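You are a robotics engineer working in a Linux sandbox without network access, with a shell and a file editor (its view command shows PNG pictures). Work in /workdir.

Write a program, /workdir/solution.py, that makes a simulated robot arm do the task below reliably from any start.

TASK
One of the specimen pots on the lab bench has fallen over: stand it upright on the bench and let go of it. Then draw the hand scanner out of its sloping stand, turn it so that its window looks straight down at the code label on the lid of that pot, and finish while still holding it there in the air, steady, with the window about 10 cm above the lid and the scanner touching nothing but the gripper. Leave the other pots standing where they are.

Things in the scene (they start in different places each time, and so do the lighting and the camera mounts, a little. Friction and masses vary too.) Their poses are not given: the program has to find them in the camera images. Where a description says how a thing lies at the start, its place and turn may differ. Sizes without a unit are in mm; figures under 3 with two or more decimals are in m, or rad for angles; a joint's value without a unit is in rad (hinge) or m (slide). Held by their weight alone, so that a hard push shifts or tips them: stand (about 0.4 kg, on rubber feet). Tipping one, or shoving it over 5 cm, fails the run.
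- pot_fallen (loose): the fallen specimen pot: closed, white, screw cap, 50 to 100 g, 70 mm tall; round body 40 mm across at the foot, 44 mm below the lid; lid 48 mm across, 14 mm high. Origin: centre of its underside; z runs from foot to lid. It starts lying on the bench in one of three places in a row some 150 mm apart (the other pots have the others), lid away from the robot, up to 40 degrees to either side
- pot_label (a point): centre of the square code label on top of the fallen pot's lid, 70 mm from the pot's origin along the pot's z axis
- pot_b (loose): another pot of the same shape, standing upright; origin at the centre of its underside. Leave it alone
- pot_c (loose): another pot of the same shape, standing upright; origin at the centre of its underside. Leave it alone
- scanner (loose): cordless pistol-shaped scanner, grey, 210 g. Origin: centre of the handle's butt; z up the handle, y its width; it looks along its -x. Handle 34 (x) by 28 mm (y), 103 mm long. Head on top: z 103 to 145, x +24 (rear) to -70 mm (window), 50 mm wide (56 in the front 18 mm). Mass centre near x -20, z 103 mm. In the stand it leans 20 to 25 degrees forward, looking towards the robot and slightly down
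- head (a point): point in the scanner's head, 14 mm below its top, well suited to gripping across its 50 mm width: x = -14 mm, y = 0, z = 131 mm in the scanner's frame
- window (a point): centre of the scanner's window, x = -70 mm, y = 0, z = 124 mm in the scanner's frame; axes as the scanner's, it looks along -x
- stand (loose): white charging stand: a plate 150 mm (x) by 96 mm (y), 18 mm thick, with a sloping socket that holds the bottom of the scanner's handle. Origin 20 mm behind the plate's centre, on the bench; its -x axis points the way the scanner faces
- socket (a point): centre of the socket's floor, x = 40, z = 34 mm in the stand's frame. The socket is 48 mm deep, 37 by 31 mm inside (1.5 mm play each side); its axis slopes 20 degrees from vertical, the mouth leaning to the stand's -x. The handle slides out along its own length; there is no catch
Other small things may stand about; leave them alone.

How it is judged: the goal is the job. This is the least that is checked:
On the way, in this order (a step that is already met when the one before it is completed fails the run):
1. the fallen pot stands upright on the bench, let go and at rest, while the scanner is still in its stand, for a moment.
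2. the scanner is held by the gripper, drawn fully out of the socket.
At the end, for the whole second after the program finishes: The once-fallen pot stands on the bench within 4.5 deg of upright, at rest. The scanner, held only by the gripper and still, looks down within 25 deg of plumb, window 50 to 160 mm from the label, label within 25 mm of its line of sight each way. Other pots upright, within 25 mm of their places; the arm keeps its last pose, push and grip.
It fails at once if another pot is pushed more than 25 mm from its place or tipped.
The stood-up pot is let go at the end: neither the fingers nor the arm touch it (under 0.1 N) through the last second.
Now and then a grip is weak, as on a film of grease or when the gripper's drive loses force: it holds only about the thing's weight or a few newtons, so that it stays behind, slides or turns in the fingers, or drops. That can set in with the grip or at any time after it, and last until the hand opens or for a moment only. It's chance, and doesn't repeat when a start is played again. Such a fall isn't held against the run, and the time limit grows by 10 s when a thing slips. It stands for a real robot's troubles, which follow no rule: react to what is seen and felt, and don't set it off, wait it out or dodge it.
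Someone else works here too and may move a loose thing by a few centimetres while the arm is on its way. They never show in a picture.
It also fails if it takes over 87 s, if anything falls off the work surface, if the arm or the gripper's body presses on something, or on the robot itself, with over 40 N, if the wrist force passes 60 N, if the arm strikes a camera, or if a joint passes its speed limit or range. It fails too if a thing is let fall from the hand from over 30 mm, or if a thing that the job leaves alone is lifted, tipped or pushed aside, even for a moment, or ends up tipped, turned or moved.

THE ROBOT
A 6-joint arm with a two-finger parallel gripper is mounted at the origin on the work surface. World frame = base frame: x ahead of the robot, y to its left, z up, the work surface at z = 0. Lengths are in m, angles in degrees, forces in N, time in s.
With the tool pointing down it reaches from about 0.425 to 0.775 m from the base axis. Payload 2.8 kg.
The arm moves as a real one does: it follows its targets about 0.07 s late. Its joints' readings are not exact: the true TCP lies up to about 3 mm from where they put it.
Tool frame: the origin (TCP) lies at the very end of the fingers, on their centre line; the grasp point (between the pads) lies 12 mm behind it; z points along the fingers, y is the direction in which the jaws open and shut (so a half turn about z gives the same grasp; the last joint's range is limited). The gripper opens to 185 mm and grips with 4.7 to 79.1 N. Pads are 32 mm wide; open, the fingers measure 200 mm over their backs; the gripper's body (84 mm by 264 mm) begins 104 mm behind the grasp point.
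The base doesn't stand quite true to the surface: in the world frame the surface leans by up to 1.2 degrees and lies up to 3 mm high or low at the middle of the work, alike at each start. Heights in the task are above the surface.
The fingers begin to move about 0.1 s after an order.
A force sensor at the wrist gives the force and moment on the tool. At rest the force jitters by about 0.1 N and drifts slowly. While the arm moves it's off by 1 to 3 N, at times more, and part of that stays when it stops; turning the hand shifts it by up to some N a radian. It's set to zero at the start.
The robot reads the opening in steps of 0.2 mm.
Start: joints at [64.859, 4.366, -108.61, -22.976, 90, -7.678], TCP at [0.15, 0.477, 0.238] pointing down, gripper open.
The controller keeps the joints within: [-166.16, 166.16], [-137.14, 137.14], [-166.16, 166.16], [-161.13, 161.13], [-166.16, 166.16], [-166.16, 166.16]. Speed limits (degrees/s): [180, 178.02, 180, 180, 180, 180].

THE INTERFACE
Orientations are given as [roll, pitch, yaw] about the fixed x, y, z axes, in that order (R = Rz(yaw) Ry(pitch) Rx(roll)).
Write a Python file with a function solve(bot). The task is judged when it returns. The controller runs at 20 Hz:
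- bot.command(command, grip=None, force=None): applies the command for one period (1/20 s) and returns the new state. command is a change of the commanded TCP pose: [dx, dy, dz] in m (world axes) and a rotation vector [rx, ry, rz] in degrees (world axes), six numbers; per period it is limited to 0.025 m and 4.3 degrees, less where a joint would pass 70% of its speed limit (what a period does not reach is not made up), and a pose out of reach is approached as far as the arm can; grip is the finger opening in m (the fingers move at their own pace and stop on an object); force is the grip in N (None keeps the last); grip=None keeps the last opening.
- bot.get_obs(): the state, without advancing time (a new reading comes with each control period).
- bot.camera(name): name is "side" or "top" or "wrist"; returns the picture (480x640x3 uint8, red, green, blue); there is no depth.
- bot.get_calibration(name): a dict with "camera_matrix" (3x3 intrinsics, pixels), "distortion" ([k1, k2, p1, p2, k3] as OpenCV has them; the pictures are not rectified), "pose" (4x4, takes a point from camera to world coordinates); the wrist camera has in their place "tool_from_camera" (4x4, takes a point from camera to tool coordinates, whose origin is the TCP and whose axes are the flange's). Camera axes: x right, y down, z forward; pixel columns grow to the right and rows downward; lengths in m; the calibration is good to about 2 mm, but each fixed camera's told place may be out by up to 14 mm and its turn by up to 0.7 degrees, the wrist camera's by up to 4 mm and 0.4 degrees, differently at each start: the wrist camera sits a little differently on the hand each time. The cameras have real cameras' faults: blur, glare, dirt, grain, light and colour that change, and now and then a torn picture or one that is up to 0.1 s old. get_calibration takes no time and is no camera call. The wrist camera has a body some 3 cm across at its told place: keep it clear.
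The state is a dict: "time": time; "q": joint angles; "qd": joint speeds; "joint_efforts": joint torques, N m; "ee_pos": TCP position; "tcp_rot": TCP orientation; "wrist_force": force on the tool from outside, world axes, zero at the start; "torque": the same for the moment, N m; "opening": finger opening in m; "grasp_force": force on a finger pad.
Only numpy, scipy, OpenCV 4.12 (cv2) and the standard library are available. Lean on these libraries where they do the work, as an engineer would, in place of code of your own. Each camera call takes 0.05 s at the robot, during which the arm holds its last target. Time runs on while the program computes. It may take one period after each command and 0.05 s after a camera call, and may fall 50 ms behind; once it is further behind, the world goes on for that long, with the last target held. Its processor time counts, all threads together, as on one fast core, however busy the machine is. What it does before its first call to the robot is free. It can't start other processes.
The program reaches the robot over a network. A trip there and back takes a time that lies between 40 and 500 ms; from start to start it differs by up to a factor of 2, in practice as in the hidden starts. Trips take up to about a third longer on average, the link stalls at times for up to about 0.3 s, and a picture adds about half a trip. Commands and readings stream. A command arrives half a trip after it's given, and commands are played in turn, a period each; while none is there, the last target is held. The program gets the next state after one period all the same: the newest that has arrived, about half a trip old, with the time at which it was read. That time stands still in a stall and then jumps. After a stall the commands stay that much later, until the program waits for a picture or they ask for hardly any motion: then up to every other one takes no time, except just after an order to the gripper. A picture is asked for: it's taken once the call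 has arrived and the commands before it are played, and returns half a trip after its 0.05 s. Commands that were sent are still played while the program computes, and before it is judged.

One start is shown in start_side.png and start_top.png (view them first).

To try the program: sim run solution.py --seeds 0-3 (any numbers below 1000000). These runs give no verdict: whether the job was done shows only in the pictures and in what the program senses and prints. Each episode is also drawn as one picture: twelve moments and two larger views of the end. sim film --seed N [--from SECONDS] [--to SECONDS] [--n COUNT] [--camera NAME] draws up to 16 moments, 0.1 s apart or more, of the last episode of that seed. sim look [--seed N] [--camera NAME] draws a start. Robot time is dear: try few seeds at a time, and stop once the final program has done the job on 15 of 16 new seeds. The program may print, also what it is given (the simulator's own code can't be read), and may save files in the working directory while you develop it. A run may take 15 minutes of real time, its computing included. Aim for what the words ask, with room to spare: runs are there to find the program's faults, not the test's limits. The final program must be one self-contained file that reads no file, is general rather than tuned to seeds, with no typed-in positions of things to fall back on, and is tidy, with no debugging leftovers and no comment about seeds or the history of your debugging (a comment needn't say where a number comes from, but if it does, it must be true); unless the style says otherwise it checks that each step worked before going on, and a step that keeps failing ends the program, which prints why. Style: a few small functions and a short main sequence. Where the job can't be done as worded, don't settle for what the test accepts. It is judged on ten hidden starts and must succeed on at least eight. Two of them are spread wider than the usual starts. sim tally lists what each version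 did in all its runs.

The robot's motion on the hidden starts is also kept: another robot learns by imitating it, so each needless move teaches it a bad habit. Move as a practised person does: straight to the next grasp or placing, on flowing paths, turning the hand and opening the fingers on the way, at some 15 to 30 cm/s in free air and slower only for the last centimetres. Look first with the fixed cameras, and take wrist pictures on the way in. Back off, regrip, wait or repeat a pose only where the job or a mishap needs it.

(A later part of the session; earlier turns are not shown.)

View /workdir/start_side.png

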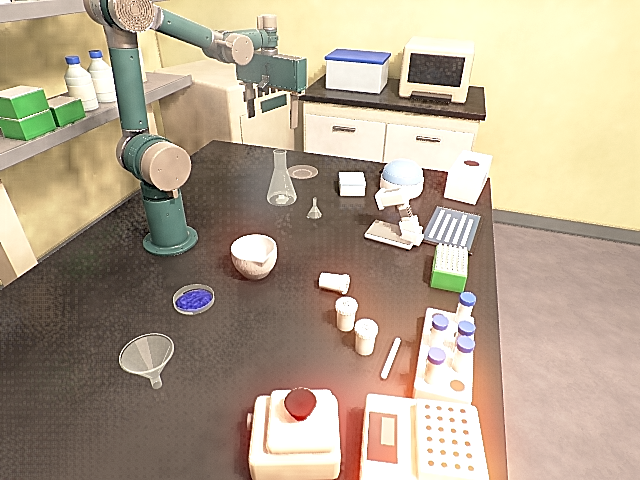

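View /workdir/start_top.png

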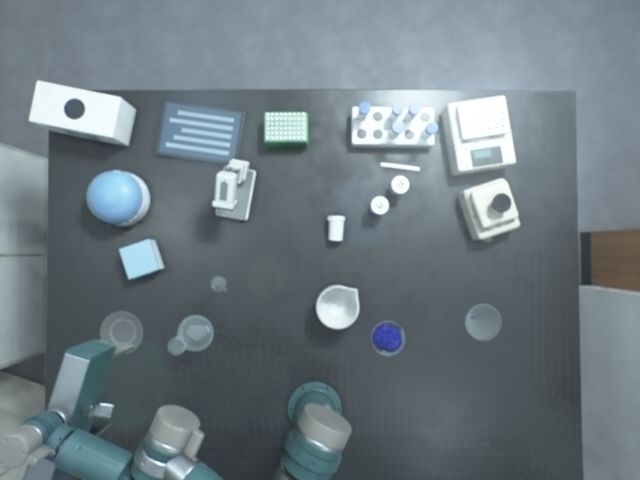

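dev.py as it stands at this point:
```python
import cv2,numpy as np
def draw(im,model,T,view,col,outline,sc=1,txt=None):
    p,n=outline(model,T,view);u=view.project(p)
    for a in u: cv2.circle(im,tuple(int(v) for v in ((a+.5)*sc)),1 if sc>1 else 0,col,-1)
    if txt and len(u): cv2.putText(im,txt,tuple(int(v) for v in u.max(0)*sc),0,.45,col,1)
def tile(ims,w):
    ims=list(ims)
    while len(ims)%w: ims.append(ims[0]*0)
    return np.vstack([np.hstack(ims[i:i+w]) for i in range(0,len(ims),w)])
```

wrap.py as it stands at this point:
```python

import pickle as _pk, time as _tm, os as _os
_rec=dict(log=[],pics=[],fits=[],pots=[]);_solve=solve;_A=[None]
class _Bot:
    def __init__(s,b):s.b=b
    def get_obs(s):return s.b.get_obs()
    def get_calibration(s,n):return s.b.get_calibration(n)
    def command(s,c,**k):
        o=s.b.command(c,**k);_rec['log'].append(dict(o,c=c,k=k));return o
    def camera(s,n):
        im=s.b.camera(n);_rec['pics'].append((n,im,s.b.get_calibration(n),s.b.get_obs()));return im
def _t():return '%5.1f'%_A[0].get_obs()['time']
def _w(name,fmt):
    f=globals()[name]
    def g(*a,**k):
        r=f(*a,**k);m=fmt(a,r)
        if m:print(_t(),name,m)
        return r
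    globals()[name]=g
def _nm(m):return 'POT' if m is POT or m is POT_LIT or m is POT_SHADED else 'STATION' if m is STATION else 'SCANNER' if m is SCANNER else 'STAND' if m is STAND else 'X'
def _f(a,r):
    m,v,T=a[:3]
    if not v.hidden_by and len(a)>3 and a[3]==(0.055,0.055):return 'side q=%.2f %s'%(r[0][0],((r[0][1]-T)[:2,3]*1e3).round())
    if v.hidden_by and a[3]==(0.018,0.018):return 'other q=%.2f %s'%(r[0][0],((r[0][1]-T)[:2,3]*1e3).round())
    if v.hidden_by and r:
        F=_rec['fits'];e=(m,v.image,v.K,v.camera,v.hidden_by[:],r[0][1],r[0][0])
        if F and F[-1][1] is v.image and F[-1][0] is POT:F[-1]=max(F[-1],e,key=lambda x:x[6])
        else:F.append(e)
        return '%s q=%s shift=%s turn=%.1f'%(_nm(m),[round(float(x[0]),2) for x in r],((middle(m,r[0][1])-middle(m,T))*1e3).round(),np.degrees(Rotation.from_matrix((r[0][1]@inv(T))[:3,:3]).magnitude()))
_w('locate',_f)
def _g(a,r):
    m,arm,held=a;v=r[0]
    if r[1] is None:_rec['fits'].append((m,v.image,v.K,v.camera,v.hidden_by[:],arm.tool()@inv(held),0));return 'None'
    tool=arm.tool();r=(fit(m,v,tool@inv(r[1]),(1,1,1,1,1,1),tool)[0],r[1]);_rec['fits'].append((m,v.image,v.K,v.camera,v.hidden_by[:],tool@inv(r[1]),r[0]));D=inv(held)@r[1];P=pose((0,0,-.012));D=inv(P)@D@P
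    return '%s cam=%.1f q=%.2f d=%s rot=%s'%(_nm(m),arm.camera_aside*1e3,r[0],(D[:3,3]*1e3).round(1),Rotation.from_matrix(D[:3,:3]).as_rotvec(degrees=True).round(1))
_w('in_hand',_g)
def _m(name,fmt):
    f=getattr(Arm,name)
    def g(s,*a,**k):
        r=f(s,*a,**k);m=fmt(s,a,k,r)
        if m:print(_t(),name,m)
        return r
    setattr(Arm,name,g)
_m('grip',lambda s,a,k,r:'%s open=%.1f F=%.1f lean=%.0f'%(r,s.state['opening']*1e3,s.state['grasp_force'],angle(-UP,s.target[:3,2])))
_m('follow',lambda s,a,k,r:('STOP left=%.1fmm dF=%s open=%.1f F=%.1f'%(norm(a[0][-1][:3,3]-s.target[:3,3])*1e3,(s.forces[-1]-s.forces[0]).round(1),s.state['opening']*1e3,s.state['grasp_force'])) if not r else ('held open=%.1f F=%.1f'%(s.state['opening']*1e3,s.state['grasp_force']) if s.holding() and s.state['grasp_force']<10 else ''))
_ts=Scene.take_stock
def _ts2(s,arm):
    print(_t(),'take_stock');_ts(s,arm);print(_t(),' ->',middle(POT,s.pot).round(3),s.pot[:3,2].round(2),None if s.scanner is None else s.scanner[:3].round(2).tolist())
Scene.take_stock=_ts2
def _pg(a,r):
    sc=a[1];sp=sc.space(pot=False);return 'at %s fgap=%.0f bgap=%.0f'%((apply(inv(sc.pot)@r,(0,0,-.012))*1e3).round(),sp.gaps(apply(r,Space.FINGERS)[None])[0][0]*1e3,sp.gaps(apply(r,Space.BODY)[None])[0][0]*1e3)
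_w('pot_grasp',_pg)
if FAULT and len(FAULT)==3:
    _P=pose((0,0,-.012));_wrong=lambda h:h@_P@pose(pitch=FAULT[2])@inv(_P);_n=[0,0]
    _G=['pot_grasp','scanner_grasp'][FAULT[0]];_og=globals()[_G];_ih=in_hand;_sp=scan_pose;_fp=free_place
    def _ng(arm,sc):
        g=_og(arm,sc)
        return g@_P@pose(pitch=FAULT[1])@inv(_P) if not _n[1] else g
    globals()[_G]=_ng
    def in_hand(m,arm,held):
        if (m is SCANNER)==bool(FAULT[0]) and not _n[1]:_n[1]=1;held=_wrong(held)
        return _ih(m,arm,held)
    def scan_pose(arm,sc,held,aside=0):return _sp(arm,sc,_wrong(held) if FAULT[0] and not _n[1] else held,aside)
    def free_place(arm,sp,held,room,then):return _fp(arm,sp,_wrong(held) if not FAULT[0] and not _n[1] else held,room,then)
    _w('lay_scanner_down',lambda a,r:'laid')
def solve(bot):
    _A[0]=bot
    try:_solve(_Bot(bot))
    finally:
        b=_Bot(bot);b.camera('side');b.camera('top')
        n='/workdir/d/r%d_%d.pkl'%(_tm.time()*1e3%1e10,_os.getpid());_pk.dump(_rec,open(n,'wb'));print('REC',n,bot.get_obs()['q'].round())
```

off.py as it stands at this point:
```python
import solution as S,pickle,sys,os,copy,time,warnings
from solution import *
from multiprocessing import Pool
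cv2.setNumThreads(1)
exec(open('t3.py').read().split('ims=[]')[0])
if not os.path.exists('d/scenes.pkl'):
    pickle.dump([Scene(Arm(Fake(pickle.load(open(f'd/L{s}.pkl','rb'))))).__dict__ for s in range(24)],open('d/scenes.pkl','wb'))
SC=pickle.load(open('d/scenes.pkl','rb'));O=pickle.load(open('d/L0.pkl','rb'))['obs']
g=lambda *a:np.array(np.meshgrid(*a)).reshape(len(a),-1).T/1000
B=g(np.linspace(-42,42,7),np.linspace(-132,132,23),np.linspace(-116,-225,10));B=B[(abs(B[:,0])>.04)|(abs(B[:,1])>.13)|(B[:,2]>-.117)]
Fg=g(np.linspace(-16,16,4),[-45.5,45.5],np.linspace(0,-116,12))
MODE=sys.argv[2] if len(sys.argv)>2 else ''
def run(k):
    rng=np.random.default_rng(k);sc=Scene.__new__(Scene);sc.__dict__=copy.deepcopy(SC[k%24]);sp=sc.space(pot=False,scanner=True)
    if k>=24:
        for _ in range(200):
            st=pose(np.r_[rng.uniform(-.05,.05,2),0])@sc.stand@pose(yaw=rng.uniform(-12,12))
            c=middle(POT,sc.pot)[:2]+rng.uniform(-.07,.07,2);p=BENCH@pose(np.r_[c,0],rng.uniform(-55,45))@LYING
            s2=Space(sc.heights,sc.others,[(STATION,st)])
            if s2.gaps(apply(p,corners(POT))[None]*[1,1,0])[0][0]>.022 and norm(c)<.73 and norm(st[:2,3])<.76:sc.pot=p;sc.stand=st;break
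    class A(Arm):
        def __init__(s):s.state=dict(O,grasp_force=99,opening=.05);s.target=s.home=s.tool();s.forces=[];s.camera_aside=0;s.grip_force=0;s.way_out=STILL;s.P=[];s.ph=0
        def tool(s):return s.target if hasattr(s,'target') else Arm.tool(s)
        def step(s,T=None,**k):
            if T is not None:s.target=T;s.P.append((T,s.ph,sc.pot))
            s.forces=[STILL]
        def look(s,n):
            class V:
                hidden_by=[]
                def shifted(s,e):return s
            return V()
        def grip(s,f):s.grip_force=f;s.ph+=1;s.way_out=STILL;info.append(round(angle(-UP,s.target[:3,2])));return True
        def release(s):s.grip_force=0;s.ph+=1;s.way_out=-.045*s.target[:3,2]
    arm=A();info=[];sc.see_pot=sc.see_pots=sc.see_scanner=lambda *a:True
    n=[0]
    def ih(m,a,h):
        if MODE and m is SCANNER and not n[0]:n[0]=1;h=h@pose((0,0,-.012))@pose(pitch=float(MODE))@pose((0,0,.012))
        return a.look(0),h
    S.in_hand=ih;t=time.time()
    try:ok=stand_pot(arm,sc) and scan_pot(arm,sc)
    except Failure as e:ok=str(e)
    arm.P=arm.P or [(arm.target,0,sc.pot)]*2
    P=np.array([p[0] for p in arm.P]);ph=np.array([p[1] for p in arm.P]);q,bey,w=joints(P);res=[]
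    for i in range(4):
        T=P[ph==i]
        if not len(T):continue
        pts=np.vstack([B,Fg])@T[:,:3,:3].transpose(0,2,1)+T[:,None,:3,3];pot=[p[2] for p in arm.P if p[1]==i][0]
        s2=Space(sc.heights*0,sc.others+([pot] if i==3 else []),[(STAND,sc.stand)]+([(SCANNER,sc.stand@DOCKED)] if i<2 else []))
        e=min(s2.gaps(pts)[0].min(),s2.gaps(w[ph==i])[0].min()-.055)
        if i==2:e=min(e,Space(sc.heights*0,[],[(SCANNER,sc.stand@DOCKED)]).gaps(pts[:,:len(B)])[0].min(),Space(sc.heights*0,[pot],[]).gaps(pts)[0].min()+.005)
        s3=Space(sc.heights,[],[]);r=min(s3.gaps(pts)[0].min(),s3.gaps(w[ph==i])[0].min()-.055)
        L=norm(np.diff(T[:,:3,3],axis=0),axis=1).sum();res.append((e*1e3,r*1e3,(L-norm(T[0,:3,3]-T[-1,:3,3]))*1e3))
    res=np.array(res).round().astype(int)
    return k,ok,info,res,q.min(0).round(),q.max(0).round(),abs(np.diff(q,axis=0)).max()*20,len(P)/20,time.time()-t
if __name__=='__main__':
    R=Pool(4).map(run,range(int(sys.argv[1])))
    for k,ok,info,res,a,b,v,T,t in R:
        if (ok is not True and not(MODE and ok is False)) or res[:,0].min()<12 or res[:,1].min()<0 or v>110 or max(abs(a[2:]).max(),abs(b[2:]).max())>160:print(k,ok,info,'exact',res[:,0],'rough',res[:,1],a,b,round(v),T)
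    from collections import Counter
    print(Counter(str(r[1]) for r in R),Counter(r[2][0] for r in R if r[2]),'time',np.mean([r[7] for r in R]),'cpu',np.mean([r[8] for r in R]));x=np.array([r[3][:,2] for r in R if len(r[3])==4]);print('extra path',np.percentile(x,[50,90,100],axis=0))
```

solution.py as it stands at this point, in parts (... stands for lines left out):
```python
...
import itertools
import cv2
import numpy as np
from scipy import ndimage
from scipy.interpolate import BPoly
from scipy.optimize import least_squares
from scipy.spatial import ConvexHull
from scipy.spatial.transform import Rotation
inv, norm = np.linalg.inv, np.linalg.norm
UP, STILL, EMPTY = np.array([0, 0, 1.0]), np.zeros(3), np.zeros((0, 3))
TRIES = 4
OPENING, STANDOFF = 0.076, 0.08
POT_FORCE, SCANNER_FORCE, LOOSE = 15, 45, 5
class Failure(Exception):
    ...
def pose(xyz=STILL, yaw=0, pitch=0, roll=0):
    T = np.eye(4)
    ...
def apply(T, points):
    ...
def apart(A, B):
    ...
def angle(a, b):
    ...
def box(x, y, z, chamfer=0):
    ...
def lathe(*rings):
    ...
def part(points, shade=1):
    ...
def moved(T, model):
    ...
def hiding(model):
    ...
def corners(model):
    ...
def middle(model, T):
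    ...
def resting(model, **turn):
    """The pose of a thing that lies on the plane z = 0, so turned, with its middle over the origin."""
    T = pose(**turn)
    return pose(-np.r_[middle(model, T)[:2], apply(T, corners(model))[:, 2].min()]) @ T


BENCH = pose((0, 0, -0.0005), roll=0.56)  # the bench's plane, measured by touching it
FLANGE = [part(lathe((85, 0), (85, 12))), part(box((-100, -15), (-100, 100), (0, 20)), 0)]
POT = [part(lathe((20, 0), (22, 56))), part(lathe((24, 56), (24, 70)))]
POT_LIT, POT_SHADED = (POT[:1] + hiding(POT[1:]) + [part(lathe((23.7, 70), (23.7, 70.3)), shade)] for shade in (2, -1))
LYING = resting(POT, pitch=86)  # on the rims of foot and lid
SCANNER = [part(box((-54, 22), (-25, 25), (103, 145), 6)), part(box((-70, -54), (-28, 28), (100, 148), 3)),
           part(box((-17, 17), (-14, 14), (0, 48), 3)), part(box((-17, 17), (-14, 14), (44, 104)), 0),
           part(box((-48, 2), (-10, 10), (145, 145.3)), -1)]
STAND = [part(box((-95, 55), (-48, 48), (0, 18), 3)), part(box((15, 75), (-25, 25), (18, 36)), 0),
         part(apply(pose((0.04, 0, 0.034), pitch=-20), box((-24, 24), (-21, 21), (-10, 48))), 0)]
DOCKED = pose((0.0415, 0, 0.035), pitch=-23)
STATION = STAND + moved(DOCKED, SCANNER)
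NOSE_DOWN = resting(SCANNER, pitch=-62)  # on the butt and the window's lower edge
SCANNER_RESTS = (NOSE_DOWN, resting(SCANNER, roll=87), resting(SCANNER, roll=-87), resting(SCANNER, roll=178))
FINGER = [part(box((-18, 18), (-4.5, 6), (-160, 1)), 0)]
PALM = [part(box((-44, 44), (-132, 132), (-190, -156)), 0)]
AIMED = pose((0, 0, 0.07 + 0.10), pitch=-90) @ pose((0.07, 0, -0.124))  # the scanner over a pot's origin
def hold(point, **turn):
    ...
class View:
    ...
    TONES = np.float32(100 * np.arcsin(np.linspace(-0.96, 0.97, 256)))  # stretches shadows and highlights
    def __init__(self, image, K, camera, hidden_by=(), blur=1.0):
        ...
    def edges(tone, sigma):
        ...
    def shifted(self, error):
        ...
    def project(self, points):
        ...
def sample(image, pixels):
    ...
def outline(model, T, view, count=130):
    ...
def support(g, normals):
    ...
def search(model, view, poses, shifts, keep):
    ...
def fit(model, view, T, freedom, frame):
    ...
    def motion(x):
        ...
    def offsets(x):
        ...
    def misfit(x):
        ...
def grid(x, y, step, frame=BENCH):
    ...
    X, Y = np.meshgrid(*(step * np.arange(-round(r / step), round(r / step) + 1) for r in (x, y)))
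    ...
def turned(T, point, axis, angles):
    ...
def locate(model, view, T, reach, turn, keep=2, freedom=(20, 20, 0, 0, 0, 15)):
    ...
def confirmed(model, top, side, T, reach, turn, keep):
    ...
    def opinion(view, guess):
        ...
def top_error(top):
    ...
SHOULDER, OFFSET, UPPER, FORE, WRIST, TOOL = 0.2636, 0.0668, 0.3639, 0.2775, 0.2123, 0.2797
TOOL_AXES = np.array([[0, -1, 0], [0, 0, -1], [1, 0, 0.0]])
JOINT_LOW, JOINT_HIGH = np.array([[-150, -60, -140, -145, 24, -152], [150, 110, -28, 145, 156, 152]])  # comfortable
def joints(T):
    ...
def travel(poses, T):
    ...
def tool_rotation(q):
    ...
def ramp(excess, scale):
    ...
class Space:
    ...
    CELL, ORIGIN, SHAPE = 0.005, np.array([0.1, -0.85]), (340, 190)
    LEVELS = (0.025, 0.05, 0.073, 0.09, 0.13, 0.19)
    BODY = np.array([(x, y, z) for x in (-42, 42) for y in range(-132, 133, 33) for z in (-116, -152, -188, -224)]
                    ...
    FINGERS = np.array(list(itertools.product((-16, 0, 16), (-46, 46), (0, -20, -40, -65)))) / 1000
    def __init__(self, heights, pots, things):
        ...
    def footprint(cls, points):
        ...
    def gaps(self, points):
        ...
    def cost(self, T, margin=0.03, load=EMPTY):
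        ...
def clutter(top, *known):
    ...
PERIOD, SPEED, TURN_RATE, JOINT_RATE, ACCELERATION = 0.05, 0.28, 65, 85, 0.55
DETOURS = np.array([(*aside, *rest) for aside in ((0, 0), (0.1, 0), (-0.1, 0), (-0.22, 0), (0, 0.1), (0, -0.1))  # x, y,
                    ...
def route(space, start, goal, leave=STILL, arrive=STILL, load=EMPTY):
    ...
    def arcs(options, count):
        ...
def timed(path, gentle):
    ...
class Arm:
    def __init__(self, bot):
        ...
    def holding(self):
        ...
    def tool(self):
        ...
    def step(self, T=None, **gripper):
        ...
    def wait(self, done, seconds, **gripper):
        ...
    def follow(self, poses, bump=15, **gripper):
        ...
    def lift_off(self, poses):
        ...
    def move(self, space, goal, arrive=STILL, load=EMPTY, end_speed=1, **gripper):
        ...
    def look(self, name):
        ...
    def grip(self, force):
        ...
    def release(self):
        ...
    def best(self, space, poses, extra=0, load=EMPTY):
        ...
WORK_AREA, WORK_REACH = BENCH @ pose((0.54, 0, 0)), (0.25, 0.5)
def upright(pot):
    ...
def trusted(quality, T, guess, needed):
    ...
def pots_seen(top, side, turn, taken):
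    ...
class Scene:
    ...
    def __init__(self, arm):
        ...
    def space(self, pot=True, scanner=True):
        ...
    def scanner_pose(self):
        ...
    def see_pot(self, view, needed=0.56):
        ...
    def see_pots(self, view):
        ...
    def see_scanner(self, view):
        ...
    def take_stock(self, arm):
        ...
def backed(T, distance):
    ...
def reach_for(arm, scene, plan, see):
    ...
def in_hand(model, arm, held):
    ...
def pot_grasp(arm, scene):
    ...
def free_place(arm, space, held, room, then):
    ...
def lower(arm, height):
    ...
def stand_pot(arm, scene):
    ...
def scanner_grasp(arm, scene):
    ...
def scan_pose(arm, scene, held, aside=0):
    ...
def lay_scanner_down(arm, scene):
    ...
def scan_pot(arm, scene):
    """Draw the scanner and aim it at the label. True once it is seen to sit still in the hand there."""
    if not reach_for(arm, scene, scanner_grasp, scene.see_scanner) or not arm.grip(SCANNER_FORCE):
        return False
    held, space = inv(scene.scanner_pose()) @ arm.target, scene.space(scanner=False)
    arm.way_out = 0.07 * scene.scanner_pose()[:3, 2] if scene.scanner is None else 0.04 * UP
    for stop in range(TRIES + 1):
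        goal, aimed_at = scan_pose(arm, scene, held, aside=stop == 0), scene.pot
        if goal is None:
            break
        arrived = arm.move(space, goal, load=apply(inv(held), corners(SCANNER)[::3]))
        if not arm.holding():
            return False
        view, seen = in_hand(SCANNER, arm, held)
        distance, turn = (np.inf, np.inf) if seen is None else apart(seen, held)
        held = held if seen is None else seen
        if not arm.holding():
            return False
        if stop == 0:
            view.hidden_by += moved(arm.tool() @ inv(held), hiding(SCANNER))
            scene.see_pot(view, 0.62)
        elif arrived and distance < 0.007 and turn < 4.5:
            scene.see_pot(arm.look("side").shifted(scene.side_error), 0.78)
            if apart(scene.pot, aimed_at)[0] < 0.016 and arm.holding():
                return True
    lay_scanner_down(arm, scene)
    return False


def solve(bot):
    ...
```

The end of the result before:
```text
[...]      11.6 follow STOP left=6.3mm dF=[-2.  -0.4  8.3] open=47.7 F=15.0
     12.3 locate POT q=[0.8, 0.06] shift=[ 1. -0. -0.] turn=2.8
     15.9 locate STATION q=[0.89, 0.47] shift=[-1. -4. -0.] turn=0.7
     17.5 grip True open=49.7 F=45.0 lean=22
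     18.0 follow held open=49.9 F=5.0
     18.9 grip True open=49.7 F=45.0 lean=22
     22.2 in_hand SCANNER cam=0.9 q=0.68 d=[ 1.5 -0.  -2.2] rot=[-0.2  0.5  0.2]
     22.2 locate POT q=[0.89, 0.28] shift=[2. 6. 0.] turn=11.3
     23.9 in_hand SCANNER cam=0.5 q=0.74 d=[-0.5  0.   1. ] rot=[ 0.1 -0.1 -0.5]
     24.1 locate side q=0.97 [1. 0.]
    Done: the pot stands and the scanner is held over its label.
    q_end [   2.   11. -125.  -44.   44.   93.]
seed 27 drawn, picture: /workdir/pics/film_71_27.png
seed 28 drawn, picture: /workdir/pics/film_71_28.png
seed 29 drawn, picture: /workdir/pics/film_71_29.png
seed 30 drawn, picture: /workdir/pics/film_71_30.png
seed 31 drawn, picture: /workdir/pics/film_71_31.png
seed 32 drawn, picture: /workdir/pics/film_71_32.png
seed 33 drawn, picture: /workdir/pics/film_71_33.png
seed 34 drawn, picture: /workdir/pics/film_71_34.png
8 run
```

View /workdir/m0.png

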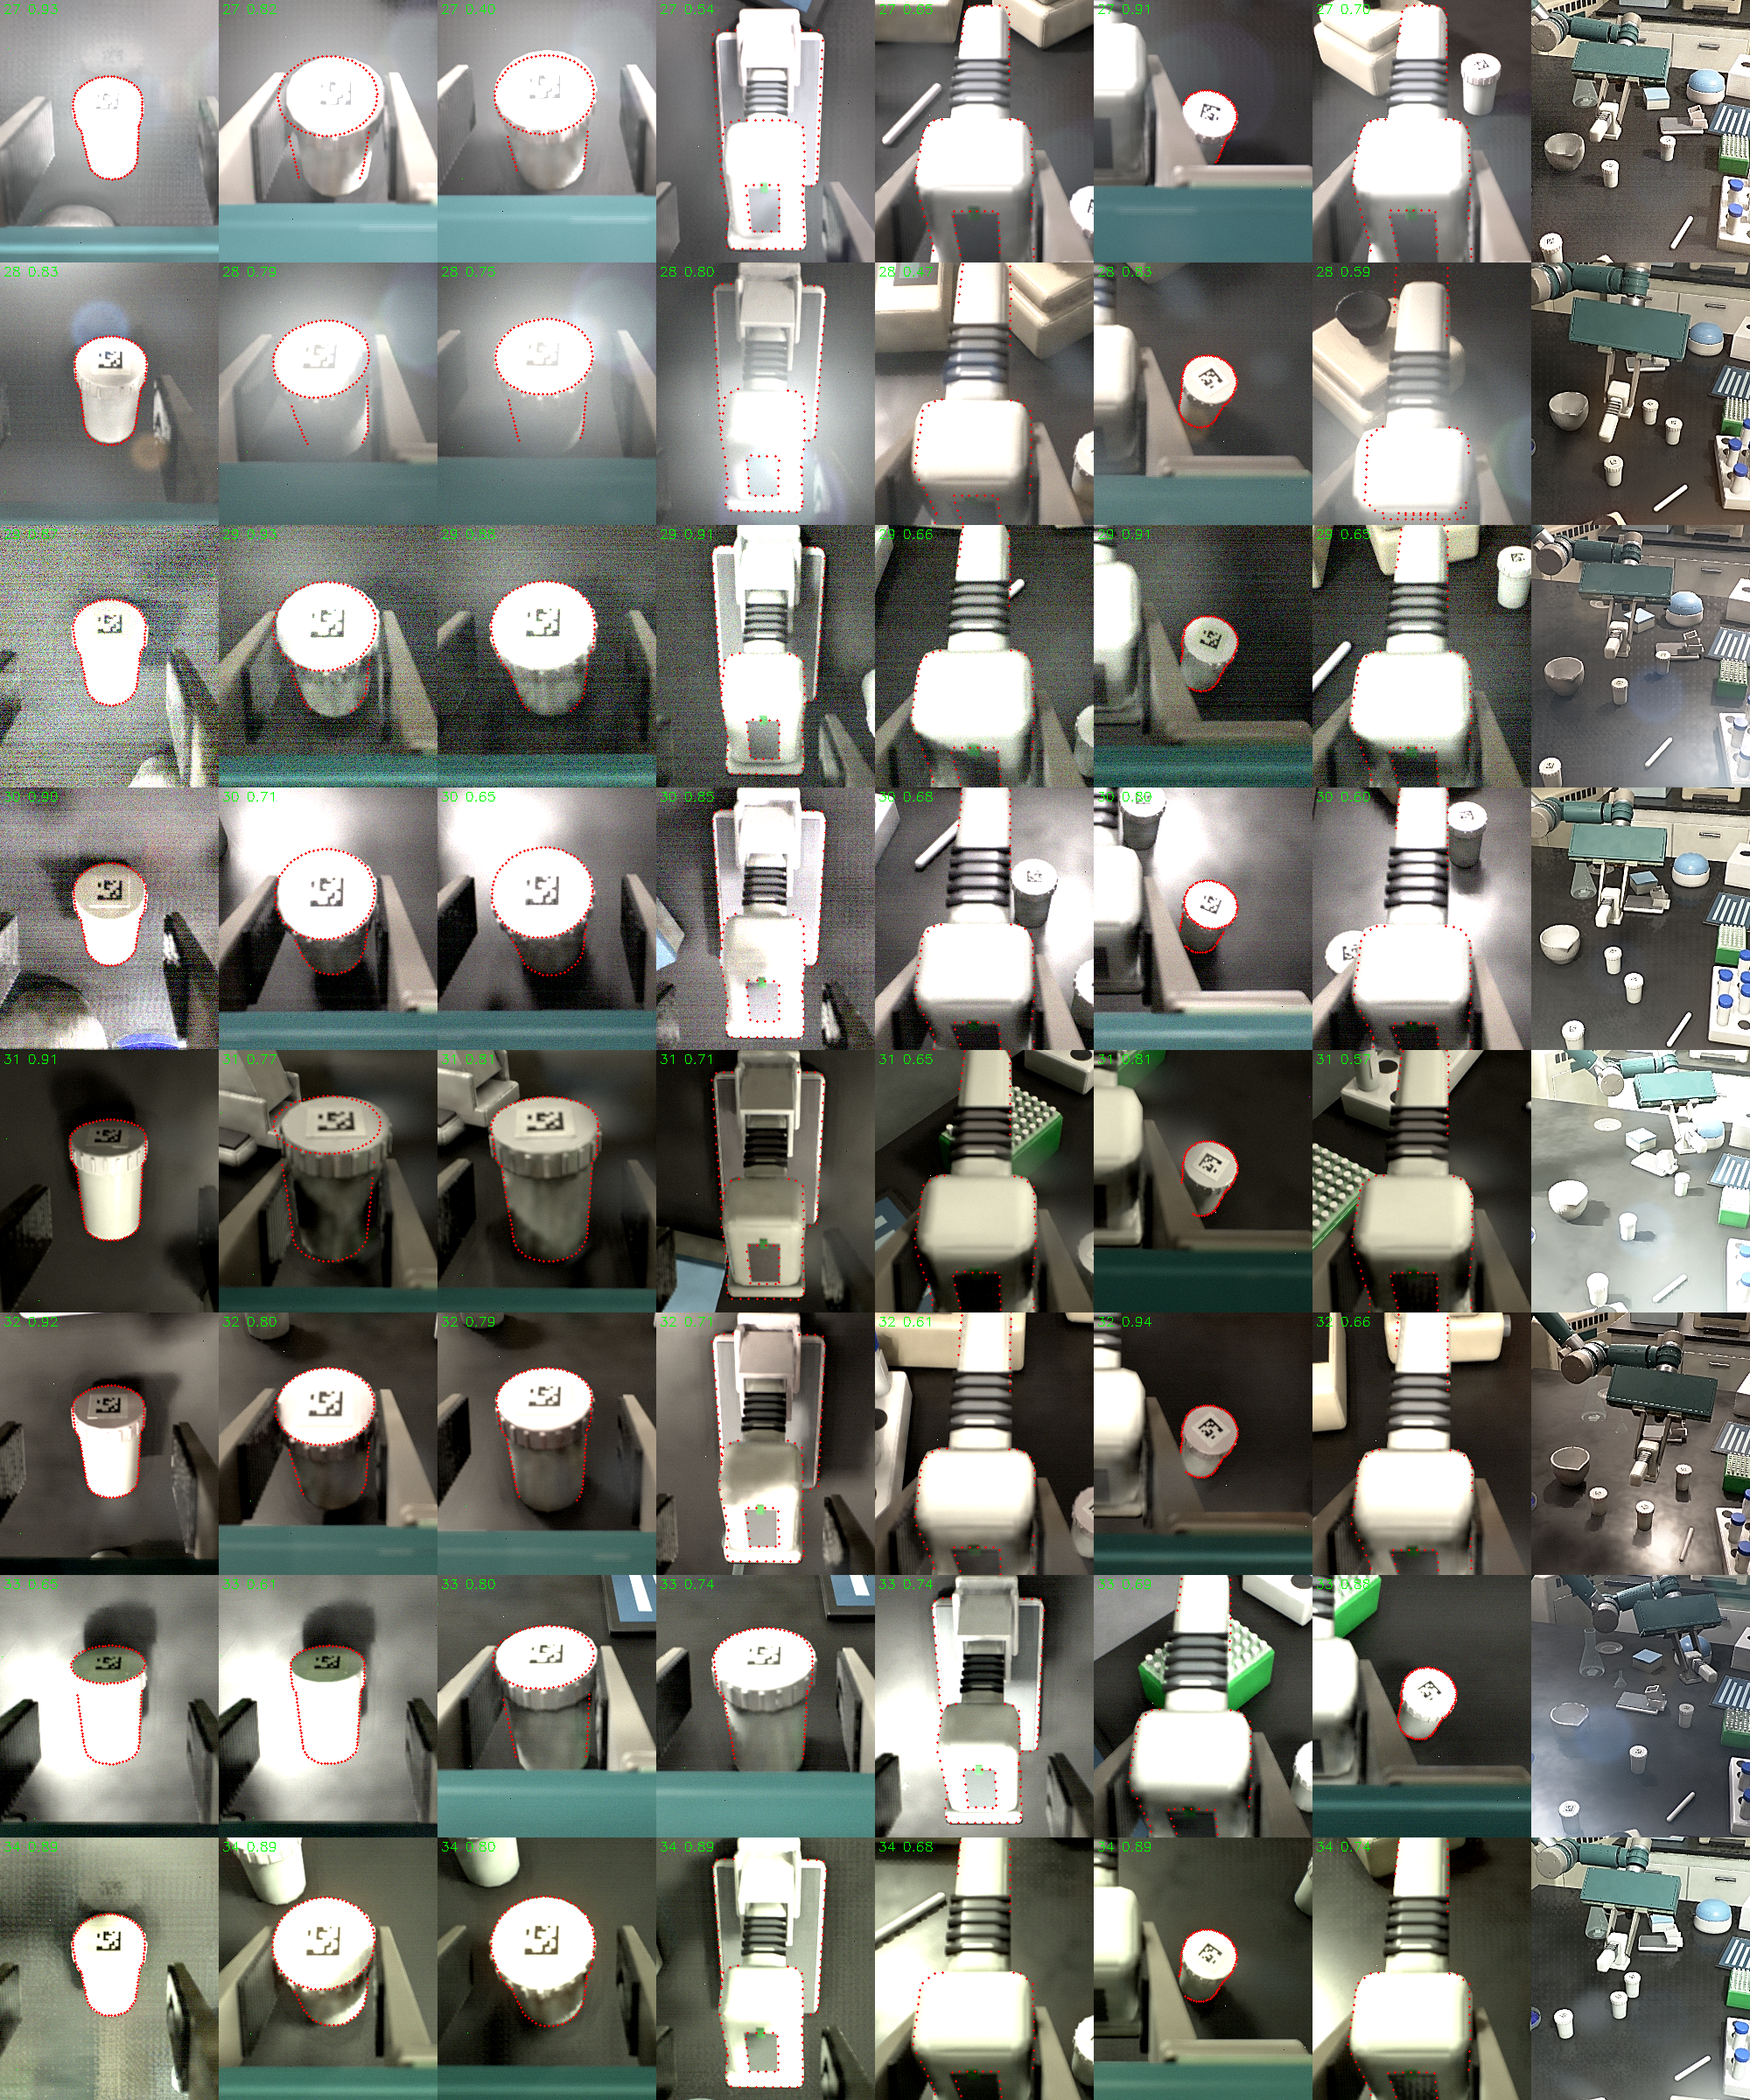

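```bash
cd /workdir; cat > rib.py <<'E'
from solution import *;from dev import *;import pickle,glob
zs=np.arange(-8,110,.5);ys=np.arange(-22,22,.5);Z,Y=np.meshgrid(zs,ys,indexing='ij');A={'st':[],'h':[]}
for s in [10,13,17,19,21,12,29,30,31,32,33,34]:
    r=pickle.load(open(f'd/R{s}.pkl','rb'))
    for m,im,K,cam,h,T,q in r['fits']:
        if len(m) in(5,8):
            v=View(im,K,cam,h);S=T@DOCKED if len(m)==8 else T
            A['st' if len(m)==8 else 'h'].append(sample(im,v.project(apply(S,np.dstack([0*Z+18,Y,Z])/1e3)))[::-1,:,::-1])
rows=[]
for k in A:
    M=np.mean(A[k],0).astype('uint8');rows.append(np.hstack([M]+A[k][:9]));p=M[::-1,30:58].mean((1,2))
    print(k,[(zs[i],int(p[i])) for i in range(3,len(p)-3) if p[i]==p[i-3:i+4].min() and p[i]<p[max(i-8,0):i+8].max()-15])
cv2.imwrite('m0.png',cv2.resize(np.vstack(rows),None,fx=2,fy=2))
E
python3 rib.py
```

View /workdir/m0.png

```text
st [(np.float64(45.0), 121), (np.float64(60.5), 31), (np.float64(68.0), 31), (np.float64(76.0), 30), (np.float64(84.0), 25), (np.float64(92.5), 43), (np.float64(105.0), 119)]
h [(np.float64(1.5), 91), (np.float64(59.0), 45), (np.float64(67.0), 56), (np.float64(75.5), 50), (np.float64(83.5), 48), (np.float64(92.0), 64), (np.float64(105.0), 210)]
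```

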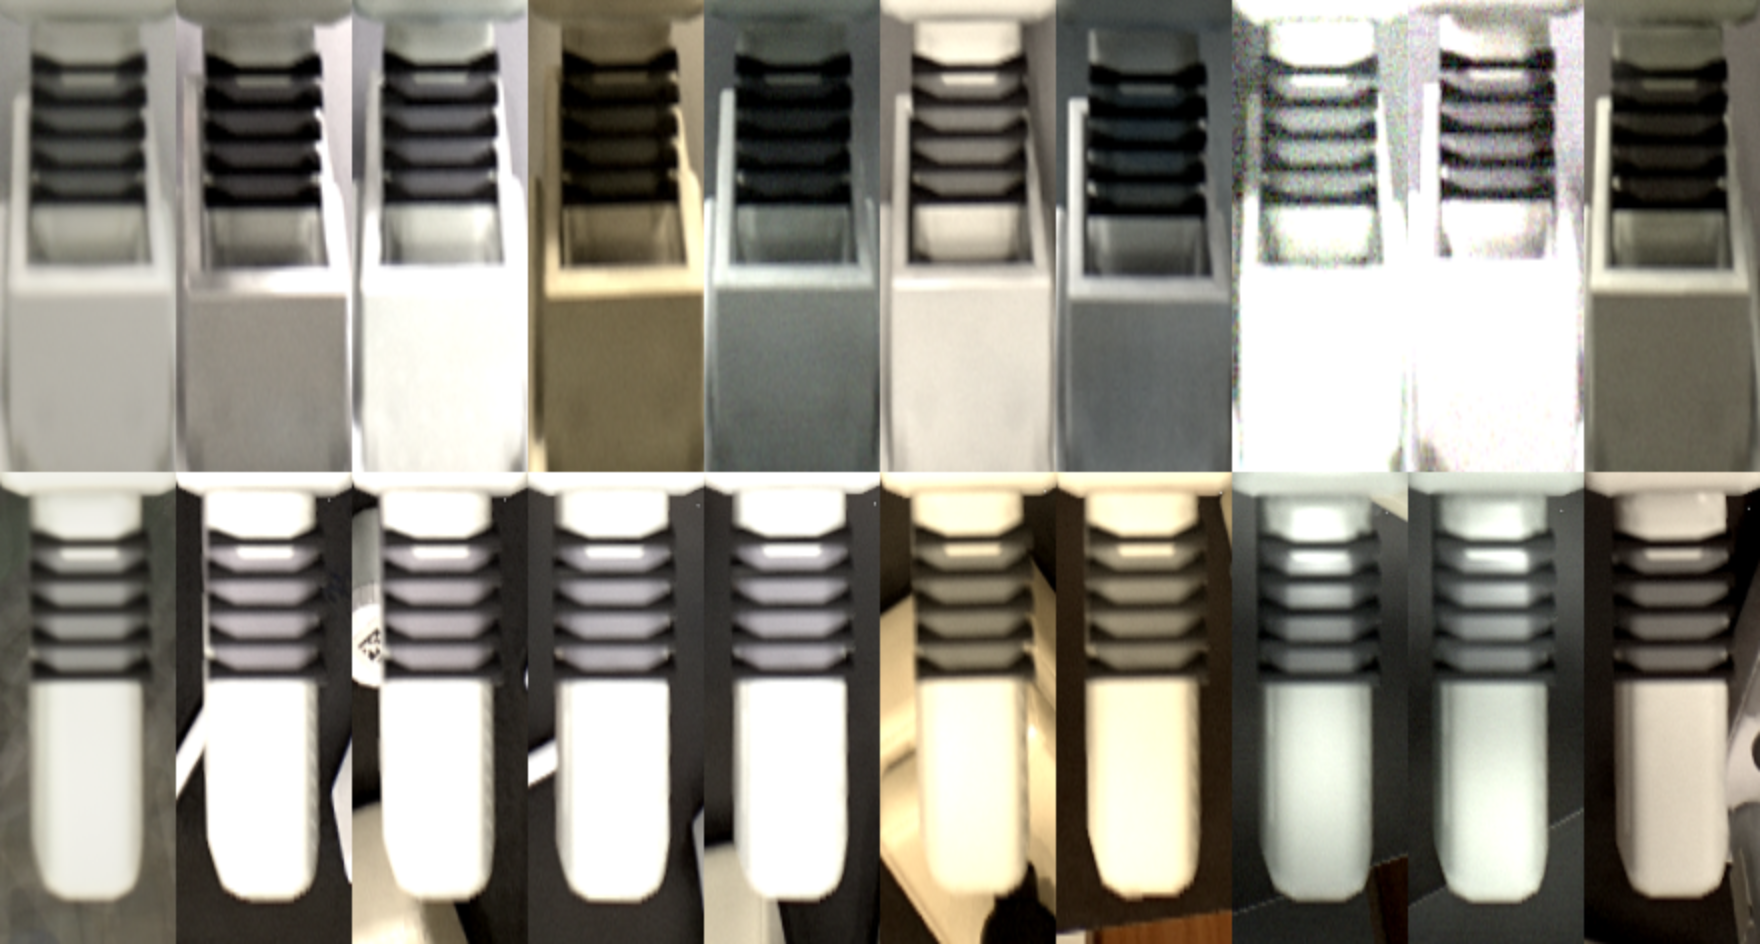

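```bash
cd /workdir; python3 - <<'E'
s=open('solution.py').read()
def rep(a,b):
    global s
    assert a in s,a
    s=s.replace(a,b)
rep("(0, 48), 3)), part(box((-17, 17), (-14, 14), (44, 104)), 0),","(0, 58), 3)), part(box((-17, 17), (-14, 14), (54, 104)), 0),")
rep("STAND = [","RIBS = [part(box((17.5, 18), (-12, 12), (z - 1.6, z + 1.6)), -1) for z in range(60, 93, 8)]  # seen only from close by\nSTAND = [")
rep("in_hand(SCANNER, arm","in_hand(SCANNER + RIBS, arm")
open('solution.py','w').write(s)
w=open('wrap.py').read().replace("'SCANNER' if m is SCANNER","'SCANNER' if len(m) in (5,10)").replace("(m is SCANNER)","(len(m)>4)");open('wrap.py','w').write(w)
E
sed -i 's/m is SCANNER/len(m)>4/' off.py
cat > t7.py <<'E'
from solution import *;import pickle,sys
from multiprocessing import Pool
cv2.setNumThreads(1)
P=pose((0,0,-.012))
def run(s):
    r=pickle.load(open(f'd/R{s}.pkl','rb'));out=[];held=None
    for m,im,K,cam,h,T,q in r['fits']:
        if len(m) not in(4,5,10):continue
        o=[p for p in r['pics'] if p[0]=='wrist' and (p[1]==im).all()][0][3];tool=pose(o['ee_pos'],*o['tcp_rot'][::-1])
        if not .045<o['opening']<.052:continue
        if held is None:held=min((hold((-.016,0,.122),pitch=l,roll=180) for l in range(15,51,5)),key=lambda H:apart(H,inv(T)@tool)[1])
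        v=View(im,K,cam,h[:3],1.5)
        class A:
            camera_aside=0
            def look(s,n):return v
            def tool(s):return tool
        row=[]
        for M,wrong in((SCANNER,0),(SCANNER+RIBS,0),(SCANNER+RIBS,-8),(SCANNER+RIBS,-15),(SCANNER+RIBS,-40)):
            _,H=in_hand(M,A(),held@P@pose(pitch=wrong)@inv(P))
            if H is None:row.append('      None      ');continue
            aim=held@inv(H);D=inv(P)@inv(held)@H@P;miss=apply(aim,(-.17,0,.124))-(-.17,0,.124)
            row.append('r%5.1f miss%3.0f h%3.0f'%(Rotation.from_matrix(D[:3,:3]).as_rotvec(degrees=True)[1],norm(miss[1:])*1e3,miss[0]*1e3))
        out.append('%s  '%s+' | '.join(row))
    return out
for o in Pool(4).map(run,[0,1,2,3,4,5,6,7,8,9,10,11,12,13,14,15,16,17,19,21,24,25,27,28,29,30,31,32,33,34]):print('\n'.join(o))
E
OMP_NUM_THREADS=1 OPENBLAS_NUM_THREADS=1 python3 t7.py
```

```text
0  r  0.2 miss  1 h  0 | r  0.3 miss  1 h -0 | r -1.0 miss  5 h -2 | r -0.1 miss  1 h -0 | r  0.2 miss  1 h -1
0  r  0.7 miss  1 h  0 | r  0.6 miss  1 h -0 | r  0.5 miss  0 h -0 | r -0.6 miss  4 h -2 | r  0.6 miss  1 h -0
1  r  0.5 miss  1 h  0 | r  0.6 miss  2 h  1 | r -0.1 miss  1 h  1 | r  0.6 miss  2 h  1 | r  0.6 miss  2 h  1
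1  r  0.6 miss  2 h  1 | r  0.6 miss  2 h  1 | r  0.5 miss  2 h  1 | r  0.6 miss  2 h  1 | r  0.7 miss  2 h  1
2  r  0.6 miss  1 h -1 | r  0.8 miss  2 h  0 | r -0.2 miss  1 h -1 | r  0.7 miss  2 h  0 | r  0.3 miss  0 h -1
2  r  0.6 miss  1 h -2 | r  0.5 miss  1 h -1 | r -1.1 miss  6 h -3 | r  0.6 miss  1 h -1 | r  0.6 miss  1 h -1
3  r  0.4 miss  1 h -3 | r  0.4 miss  1 h -2 | r  0.3 miss  1 h -2 | r  0.4 miss  1 h -2 | r -0.5 miss  8 h -7
3  r  0.4 miss  1 h -2 | r  0.5 miss  1 h -1 | r -0.1 miss  4 h -4 | r  0.6 miss  1 h -1 | r  0.5 miss  1 h -1
4  r  1.1 miss  4 h  1 | r  1.0 miss  4 h  1 | r -2.8 miss 16 h -7 | r -3.8 miss 16 h -6 | r  1.1 miss  4 h  2
4  r  1.1 miss  4 h  1 | r  1.1 miss  5 h  2 | r -2.5 miss 14 h -6 | r -3.0 miss 14 h -5 | r  1.0 miss  4 h  2
5  r  0.8 miss  1 h -4 | r  0.4 miss  1 h -3 | r  0.9 miss  1 h -2 | r  0.9 miss  1 h -3 | r  0.4 miss  0 h -3
5  r  0.6 miss  1 h -3 | r  0.5 miss  1 h -3 | r -0.2 miss  2 h -3 | r  0.5 miss  1 h -3 | r  0.5 miss  0 h -3
6  r  0.4 miss  2 h -1 | r  0.6 miss  3 h  0 | r  0.6 miss  4 h  0 | r  0.6 miss  3 h -0 | r  0.5 miss  3 h -0
6  r  0.6 miss  4 h -0 | r  0.7 miss  4 h  0 | r -3.6 miss 18 h -9 | r  0.3 miss  2 h -1 | r  0.1 miss  2 h -3
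7  r  0.1 miss  1 h  0 | r  2.7 miss  7 h -1 | r  2.3 miss  5 h -1 | r  2.8 miss  7 h -1 | r  2.7 miss  7 h -1
7  r  3.5 miss  9 h -1 | r  3.8 miss 10 h -0 | r  2.1 miss  5 h -1 | r  3.9 miss 10 h  0 | r  3.9 miss 10 h -0
8  r -0.4 miss  3 h -4 | r  0.0 miss  2 h -3 | r  0.1 miss  2 h -2 | r -1.7 miss 14 h-10 | r  0.3 miss  1 h -2
8  r  0.7 miss  2 h -3 | r -0.5 miss  4 h -2 | r -0.8 miss  4 h -2 | r -0.5 miss  4 h -2 | r -0.5 miss  3 h -2
9  r  2.8 miss  5 h -5 | r -0.0 miss  3 h -5 | r -0.7 miss  4 h -4 | r -0.3 miss  2 h -4 | r -3.8 miss 23 h-15
9  r  0.4 miss  2 h -4 | r  0.0 miss  2 h -4 | r  0.0 miss  2 h -4 | r  0.0 miss  2 h -4 | r  0.2 miss  2 h -3
10  r  1.3 miss  6 h  2 | r  1.2 miss  6 h  2 | r  0.5 miss  3 h  1 | r -2.2 miss  4 h  1 | r  1.2 miss  6 h  2
10  r  1.2 miss  6 h  2 | r  1.2 miss  5 h  2 | r  1.3 miss  6 h  2 | r -0.6 miss  1 h  2 | r  1.3 miss  6 h  2
11  r  0.9 miss  1 h -2 | r  0.8 miss  1 h -2 | r  0.8 miss  2 h  0 | r  0.8 miss  2 h  0 | r  0.8 miss  1 h -1
11  r  1.0 miss  3 h  0 | r  0.9 miss  3 h  1 | r -0.1 miss  1 h -1 | r  0.8 miss  0 h -2 | r  1.0 miss  3 h  1
12  r  0.3 miss  3 h -0 | r  0.2 miss  2 h  0 | r  0.4 miss  2 h  1 | r  0.4 miss  2 h  1 | r  0.4 miss  2 h  1
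12  r  0.2 miss  2 h  0 | r  0.2 miss  2 h  1 | r -2.4 miss 13 h -6 | r  0.2 miss  1 h  1 | r  0.1 miss  2 h  1
13  r  0.3 miss  1 h -3 | r  0.3 miss  0 h -3 | r -1.7 miss  7 h -4 | r  0.2 miss  2 h -4 | r  0.3 miss  2 h -4
13  r  0.7 miss  1 h -2 | r  0.4 miss  1 h -2 | r -0.1 miss  1 h -3 | r -0.4 miss  2 h -3 | r  0.3 miss  1 h -3
14  r -0.0 miss  2 h -3 | r -0.4 miss  4 h -2 | r -0.6 miss  5 h -3 | r -0.0 miss  2 h -2 | r  0.1 miss  1 h -2
14  r -0.0 miss  1 h -3 | r  0.2 miss  1 h -2 | r -1.7 miss 11 h -9 | r  0.2 miss  1 h -1 | r  0.2 miss  1 h -2
15  r  1.1 miss  2 h -2 | r  0.3 miss  1 h  0 | r  0.3 miss  1 h  0 | r  0.2 miss  1 h  0 | r  0.3 miss  1 h  0
15  r  0.6 miss  1 h -2 | r  0.7 miss  1 h -0 | r  0.5 miss  1 h -0 | r -1.1 miss  7 h -4 | r  0.6 miss  1 h -0
16  r  0.3 miss  3 h -1 | r  0.3 miss  4 h -0 | r  0.3 miss  4 h -0 | r  0.2 miss  4 h -1 | r  0.2 miss  3 h -1
16  r  0.8 miss  3 h -1 | r  0.3 miss  3 h -2 | r  0.4 miss  3 h -2 | r -0.3 miss  3 h -3 | r  0.5 miss  3 h -1
17  r  0.5 miss  1 h -1 | r  0.2 miss  1 h -1 | r  0.3 miss  3 h -3 | r  0.3 miss  3 h -3 | r  0.2 miss  0 h -1
17  r  0.2 miss  1 h -2 | r  0.1 miss  2 h -2 | r -0.1 miss  2 h -2 | r -0.0 miss  4 h -4 | r  0.1 miss  1 h -1
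19  r -0.1 miss  1 h -3 | r  0.3 miss  0 h -2 | r -0.1 miss  2 h -3 | r -2.9 miss 21 h-15 | r -2.7 miss 19 h-15
19  r  0.2 miss  1 h -3 | r  0.3 miss  0 h -2 | r -1.5 miss  6 h -4 | r -1.9 miss 15 h-12 | r -2.0 miss 15 h-13
21  r  0.4 miss  0 h -3 | r  0.4 miss  0 h -2 | r -2.1 miss  9 h -4 | r  0.4 miss  1 h -2 | r  0.4 miss  0 h -2
21  r  0.0 miss  1 h -4 | r  0.8 miss  1 h -1 | r -2.7 miss 12 h -6 | r -2.6 miss 21 h-17 | r  0.8 miss  2 h -1
24  r  0.4 miss  0 h -2 | r  0.1 miss  3 h -4 | r -0.1 miss  3 h -4 | r -2.2 miss  8 h -3 | r  0.1 miss  3 h -4
24  r -1.4 miss  6 h -2 | r -0.4 miss  4 h -3 | r -0.8 miss  4 h -3 | r  0.7 miss  2 h -4 | r -0.2 miss  3 h -3
25  r  0.9 miss  2 h -8 | r  3.2 miss  9 h -8 | r  3.3 miss  8 h-12 | r  5.0 miss 14 h -7 | r  4.2 miss 11 h -9
25  r  5.0 miss 14 h-10 | r  5.3 miss 16 h -6 | r  6.6 miss 22 h -1 | r  5.8 miss 17 h -5 | r  6.5 miss 22 h -1
27  r  0.6 miss  2 h -5 | r  0.3 miss  2 h -6 | r  0.1 miss  2 h -5 | r -1.3 miss 18 h-16 | r  0.4 miss  2 h -6
27  r  0.9 miss  1 h -5 | r  0.5 miss  2 h -5 | r  0.3 miss  1 h -5 | r  3.3 miss  1 h -3 | r  0.5 miss  2 h -5
28        None       | r -0.6 miss  5 h -7 | r -3.3 miss 17 h-12 | r -4.0 miss 17 h-10 |       None      
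28  r -0.8 miss  6 h -8 | r  0.4 miss  1 h -2 | r -1.7 miss  8 h -7 | r -3.9 miss 15 h -7 | r -4.7 miss 27 h-19
28  r -1.2 miss 11 h-13 | r -1.2 miss  8 h -7 | r -3.0 miss 13 h -8 | r -4.6 miss 20 h-12 | r -3.3 miss 21 h-17
28  r -0.6 miss  5 h -8 | r -1.7 miss 11 h-10 | r -2.2 miss 10 h -8 | r -5.9 miss 27 h-15 | r -3.2 miss 22 h-18
29  r  1.1 miss  3 h -0 | r  0.9 miss  2 h -0 | r  1.0 miss  3 h  0 | r -2.0 miss  8 h -2 | r  1.0 miss  3 h -0
29  r  1.0 miss  2 h -4 | r  0.6 miss  1 h -2 | r -0.8 miss  3 h -1 | r -2.2 miss 20 h-15 | r -0.9 miss  7 h -5
30  r -0.3 miss  3 h -6 | r -0.2 miss  3 h -5 | r -2.3 miss 10 h -7 | r -1.3 miss  9 h -9 | r -0.6 miss  5 h -6
30  r -1.4 miss  7 h -9 | r -0.6 miss  5 h -6 | r -1.5 miss  6 h -5 | r -0.7 miss  6 h -7 | r -2.4 miss 16 h-13
31  r  0.7 miss  1 h -1 | r  0.6 miss  1 h -0 | r  0.5 miss  1 h -0 | r  0.6 miss  1 h -0 | r  0.6 miss  1 h -0
31  r  0.5 miss  1 h -2 | r  0.4 miss  1 h -1 | r -0.2 miss  3 h -0 | r  0.4 miss  2 h -1 | r  0.3 miss  2 h -1
32  r  0.5 miss  3 h -4 | r -0.1 miss  3 h -2 | r -0.7 miss  3 h -2 | r -1.2 miss  7 h -6 | r -0.7 miss  5 h -3
32  r  1.1 miss  4 h -5 | r -1.2 miss  5 h -2 | r -2.1 miss  7 h -3 | r -1.2 miss  4 h -1 | r -1.7 miss  6 h -3
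33  r  0.6 miss  1 h -1 | r  0.7 miss  2 h -0 | r  0.3 miss  1 h -0 | r -4.9 miss 19 h -6 | r  0.7 miss  2 h -0
33  r  0.4 miss  0 h -2 | r  0.3 miss  1 h -0 | r -0.4 miss  3 h -0 | r -0.3 miss  2 h -0 | r  0.1 miss  1 h -0
34  r  0.3 miss  1 h -2 | r  0.3 miss  2 h -1 | r -0.5 miss  4 h -4 | r  0.4 miss  2 h -1 | r -2.4 miss 17 h-13
34  r  0.5 miss  1 h -2 | r  0.5 miss  2 h -1 | r -2.0 miss  7 h -3 | r  0.5 miss  2 h -1 | r  0.5 miss  2 h -1
```

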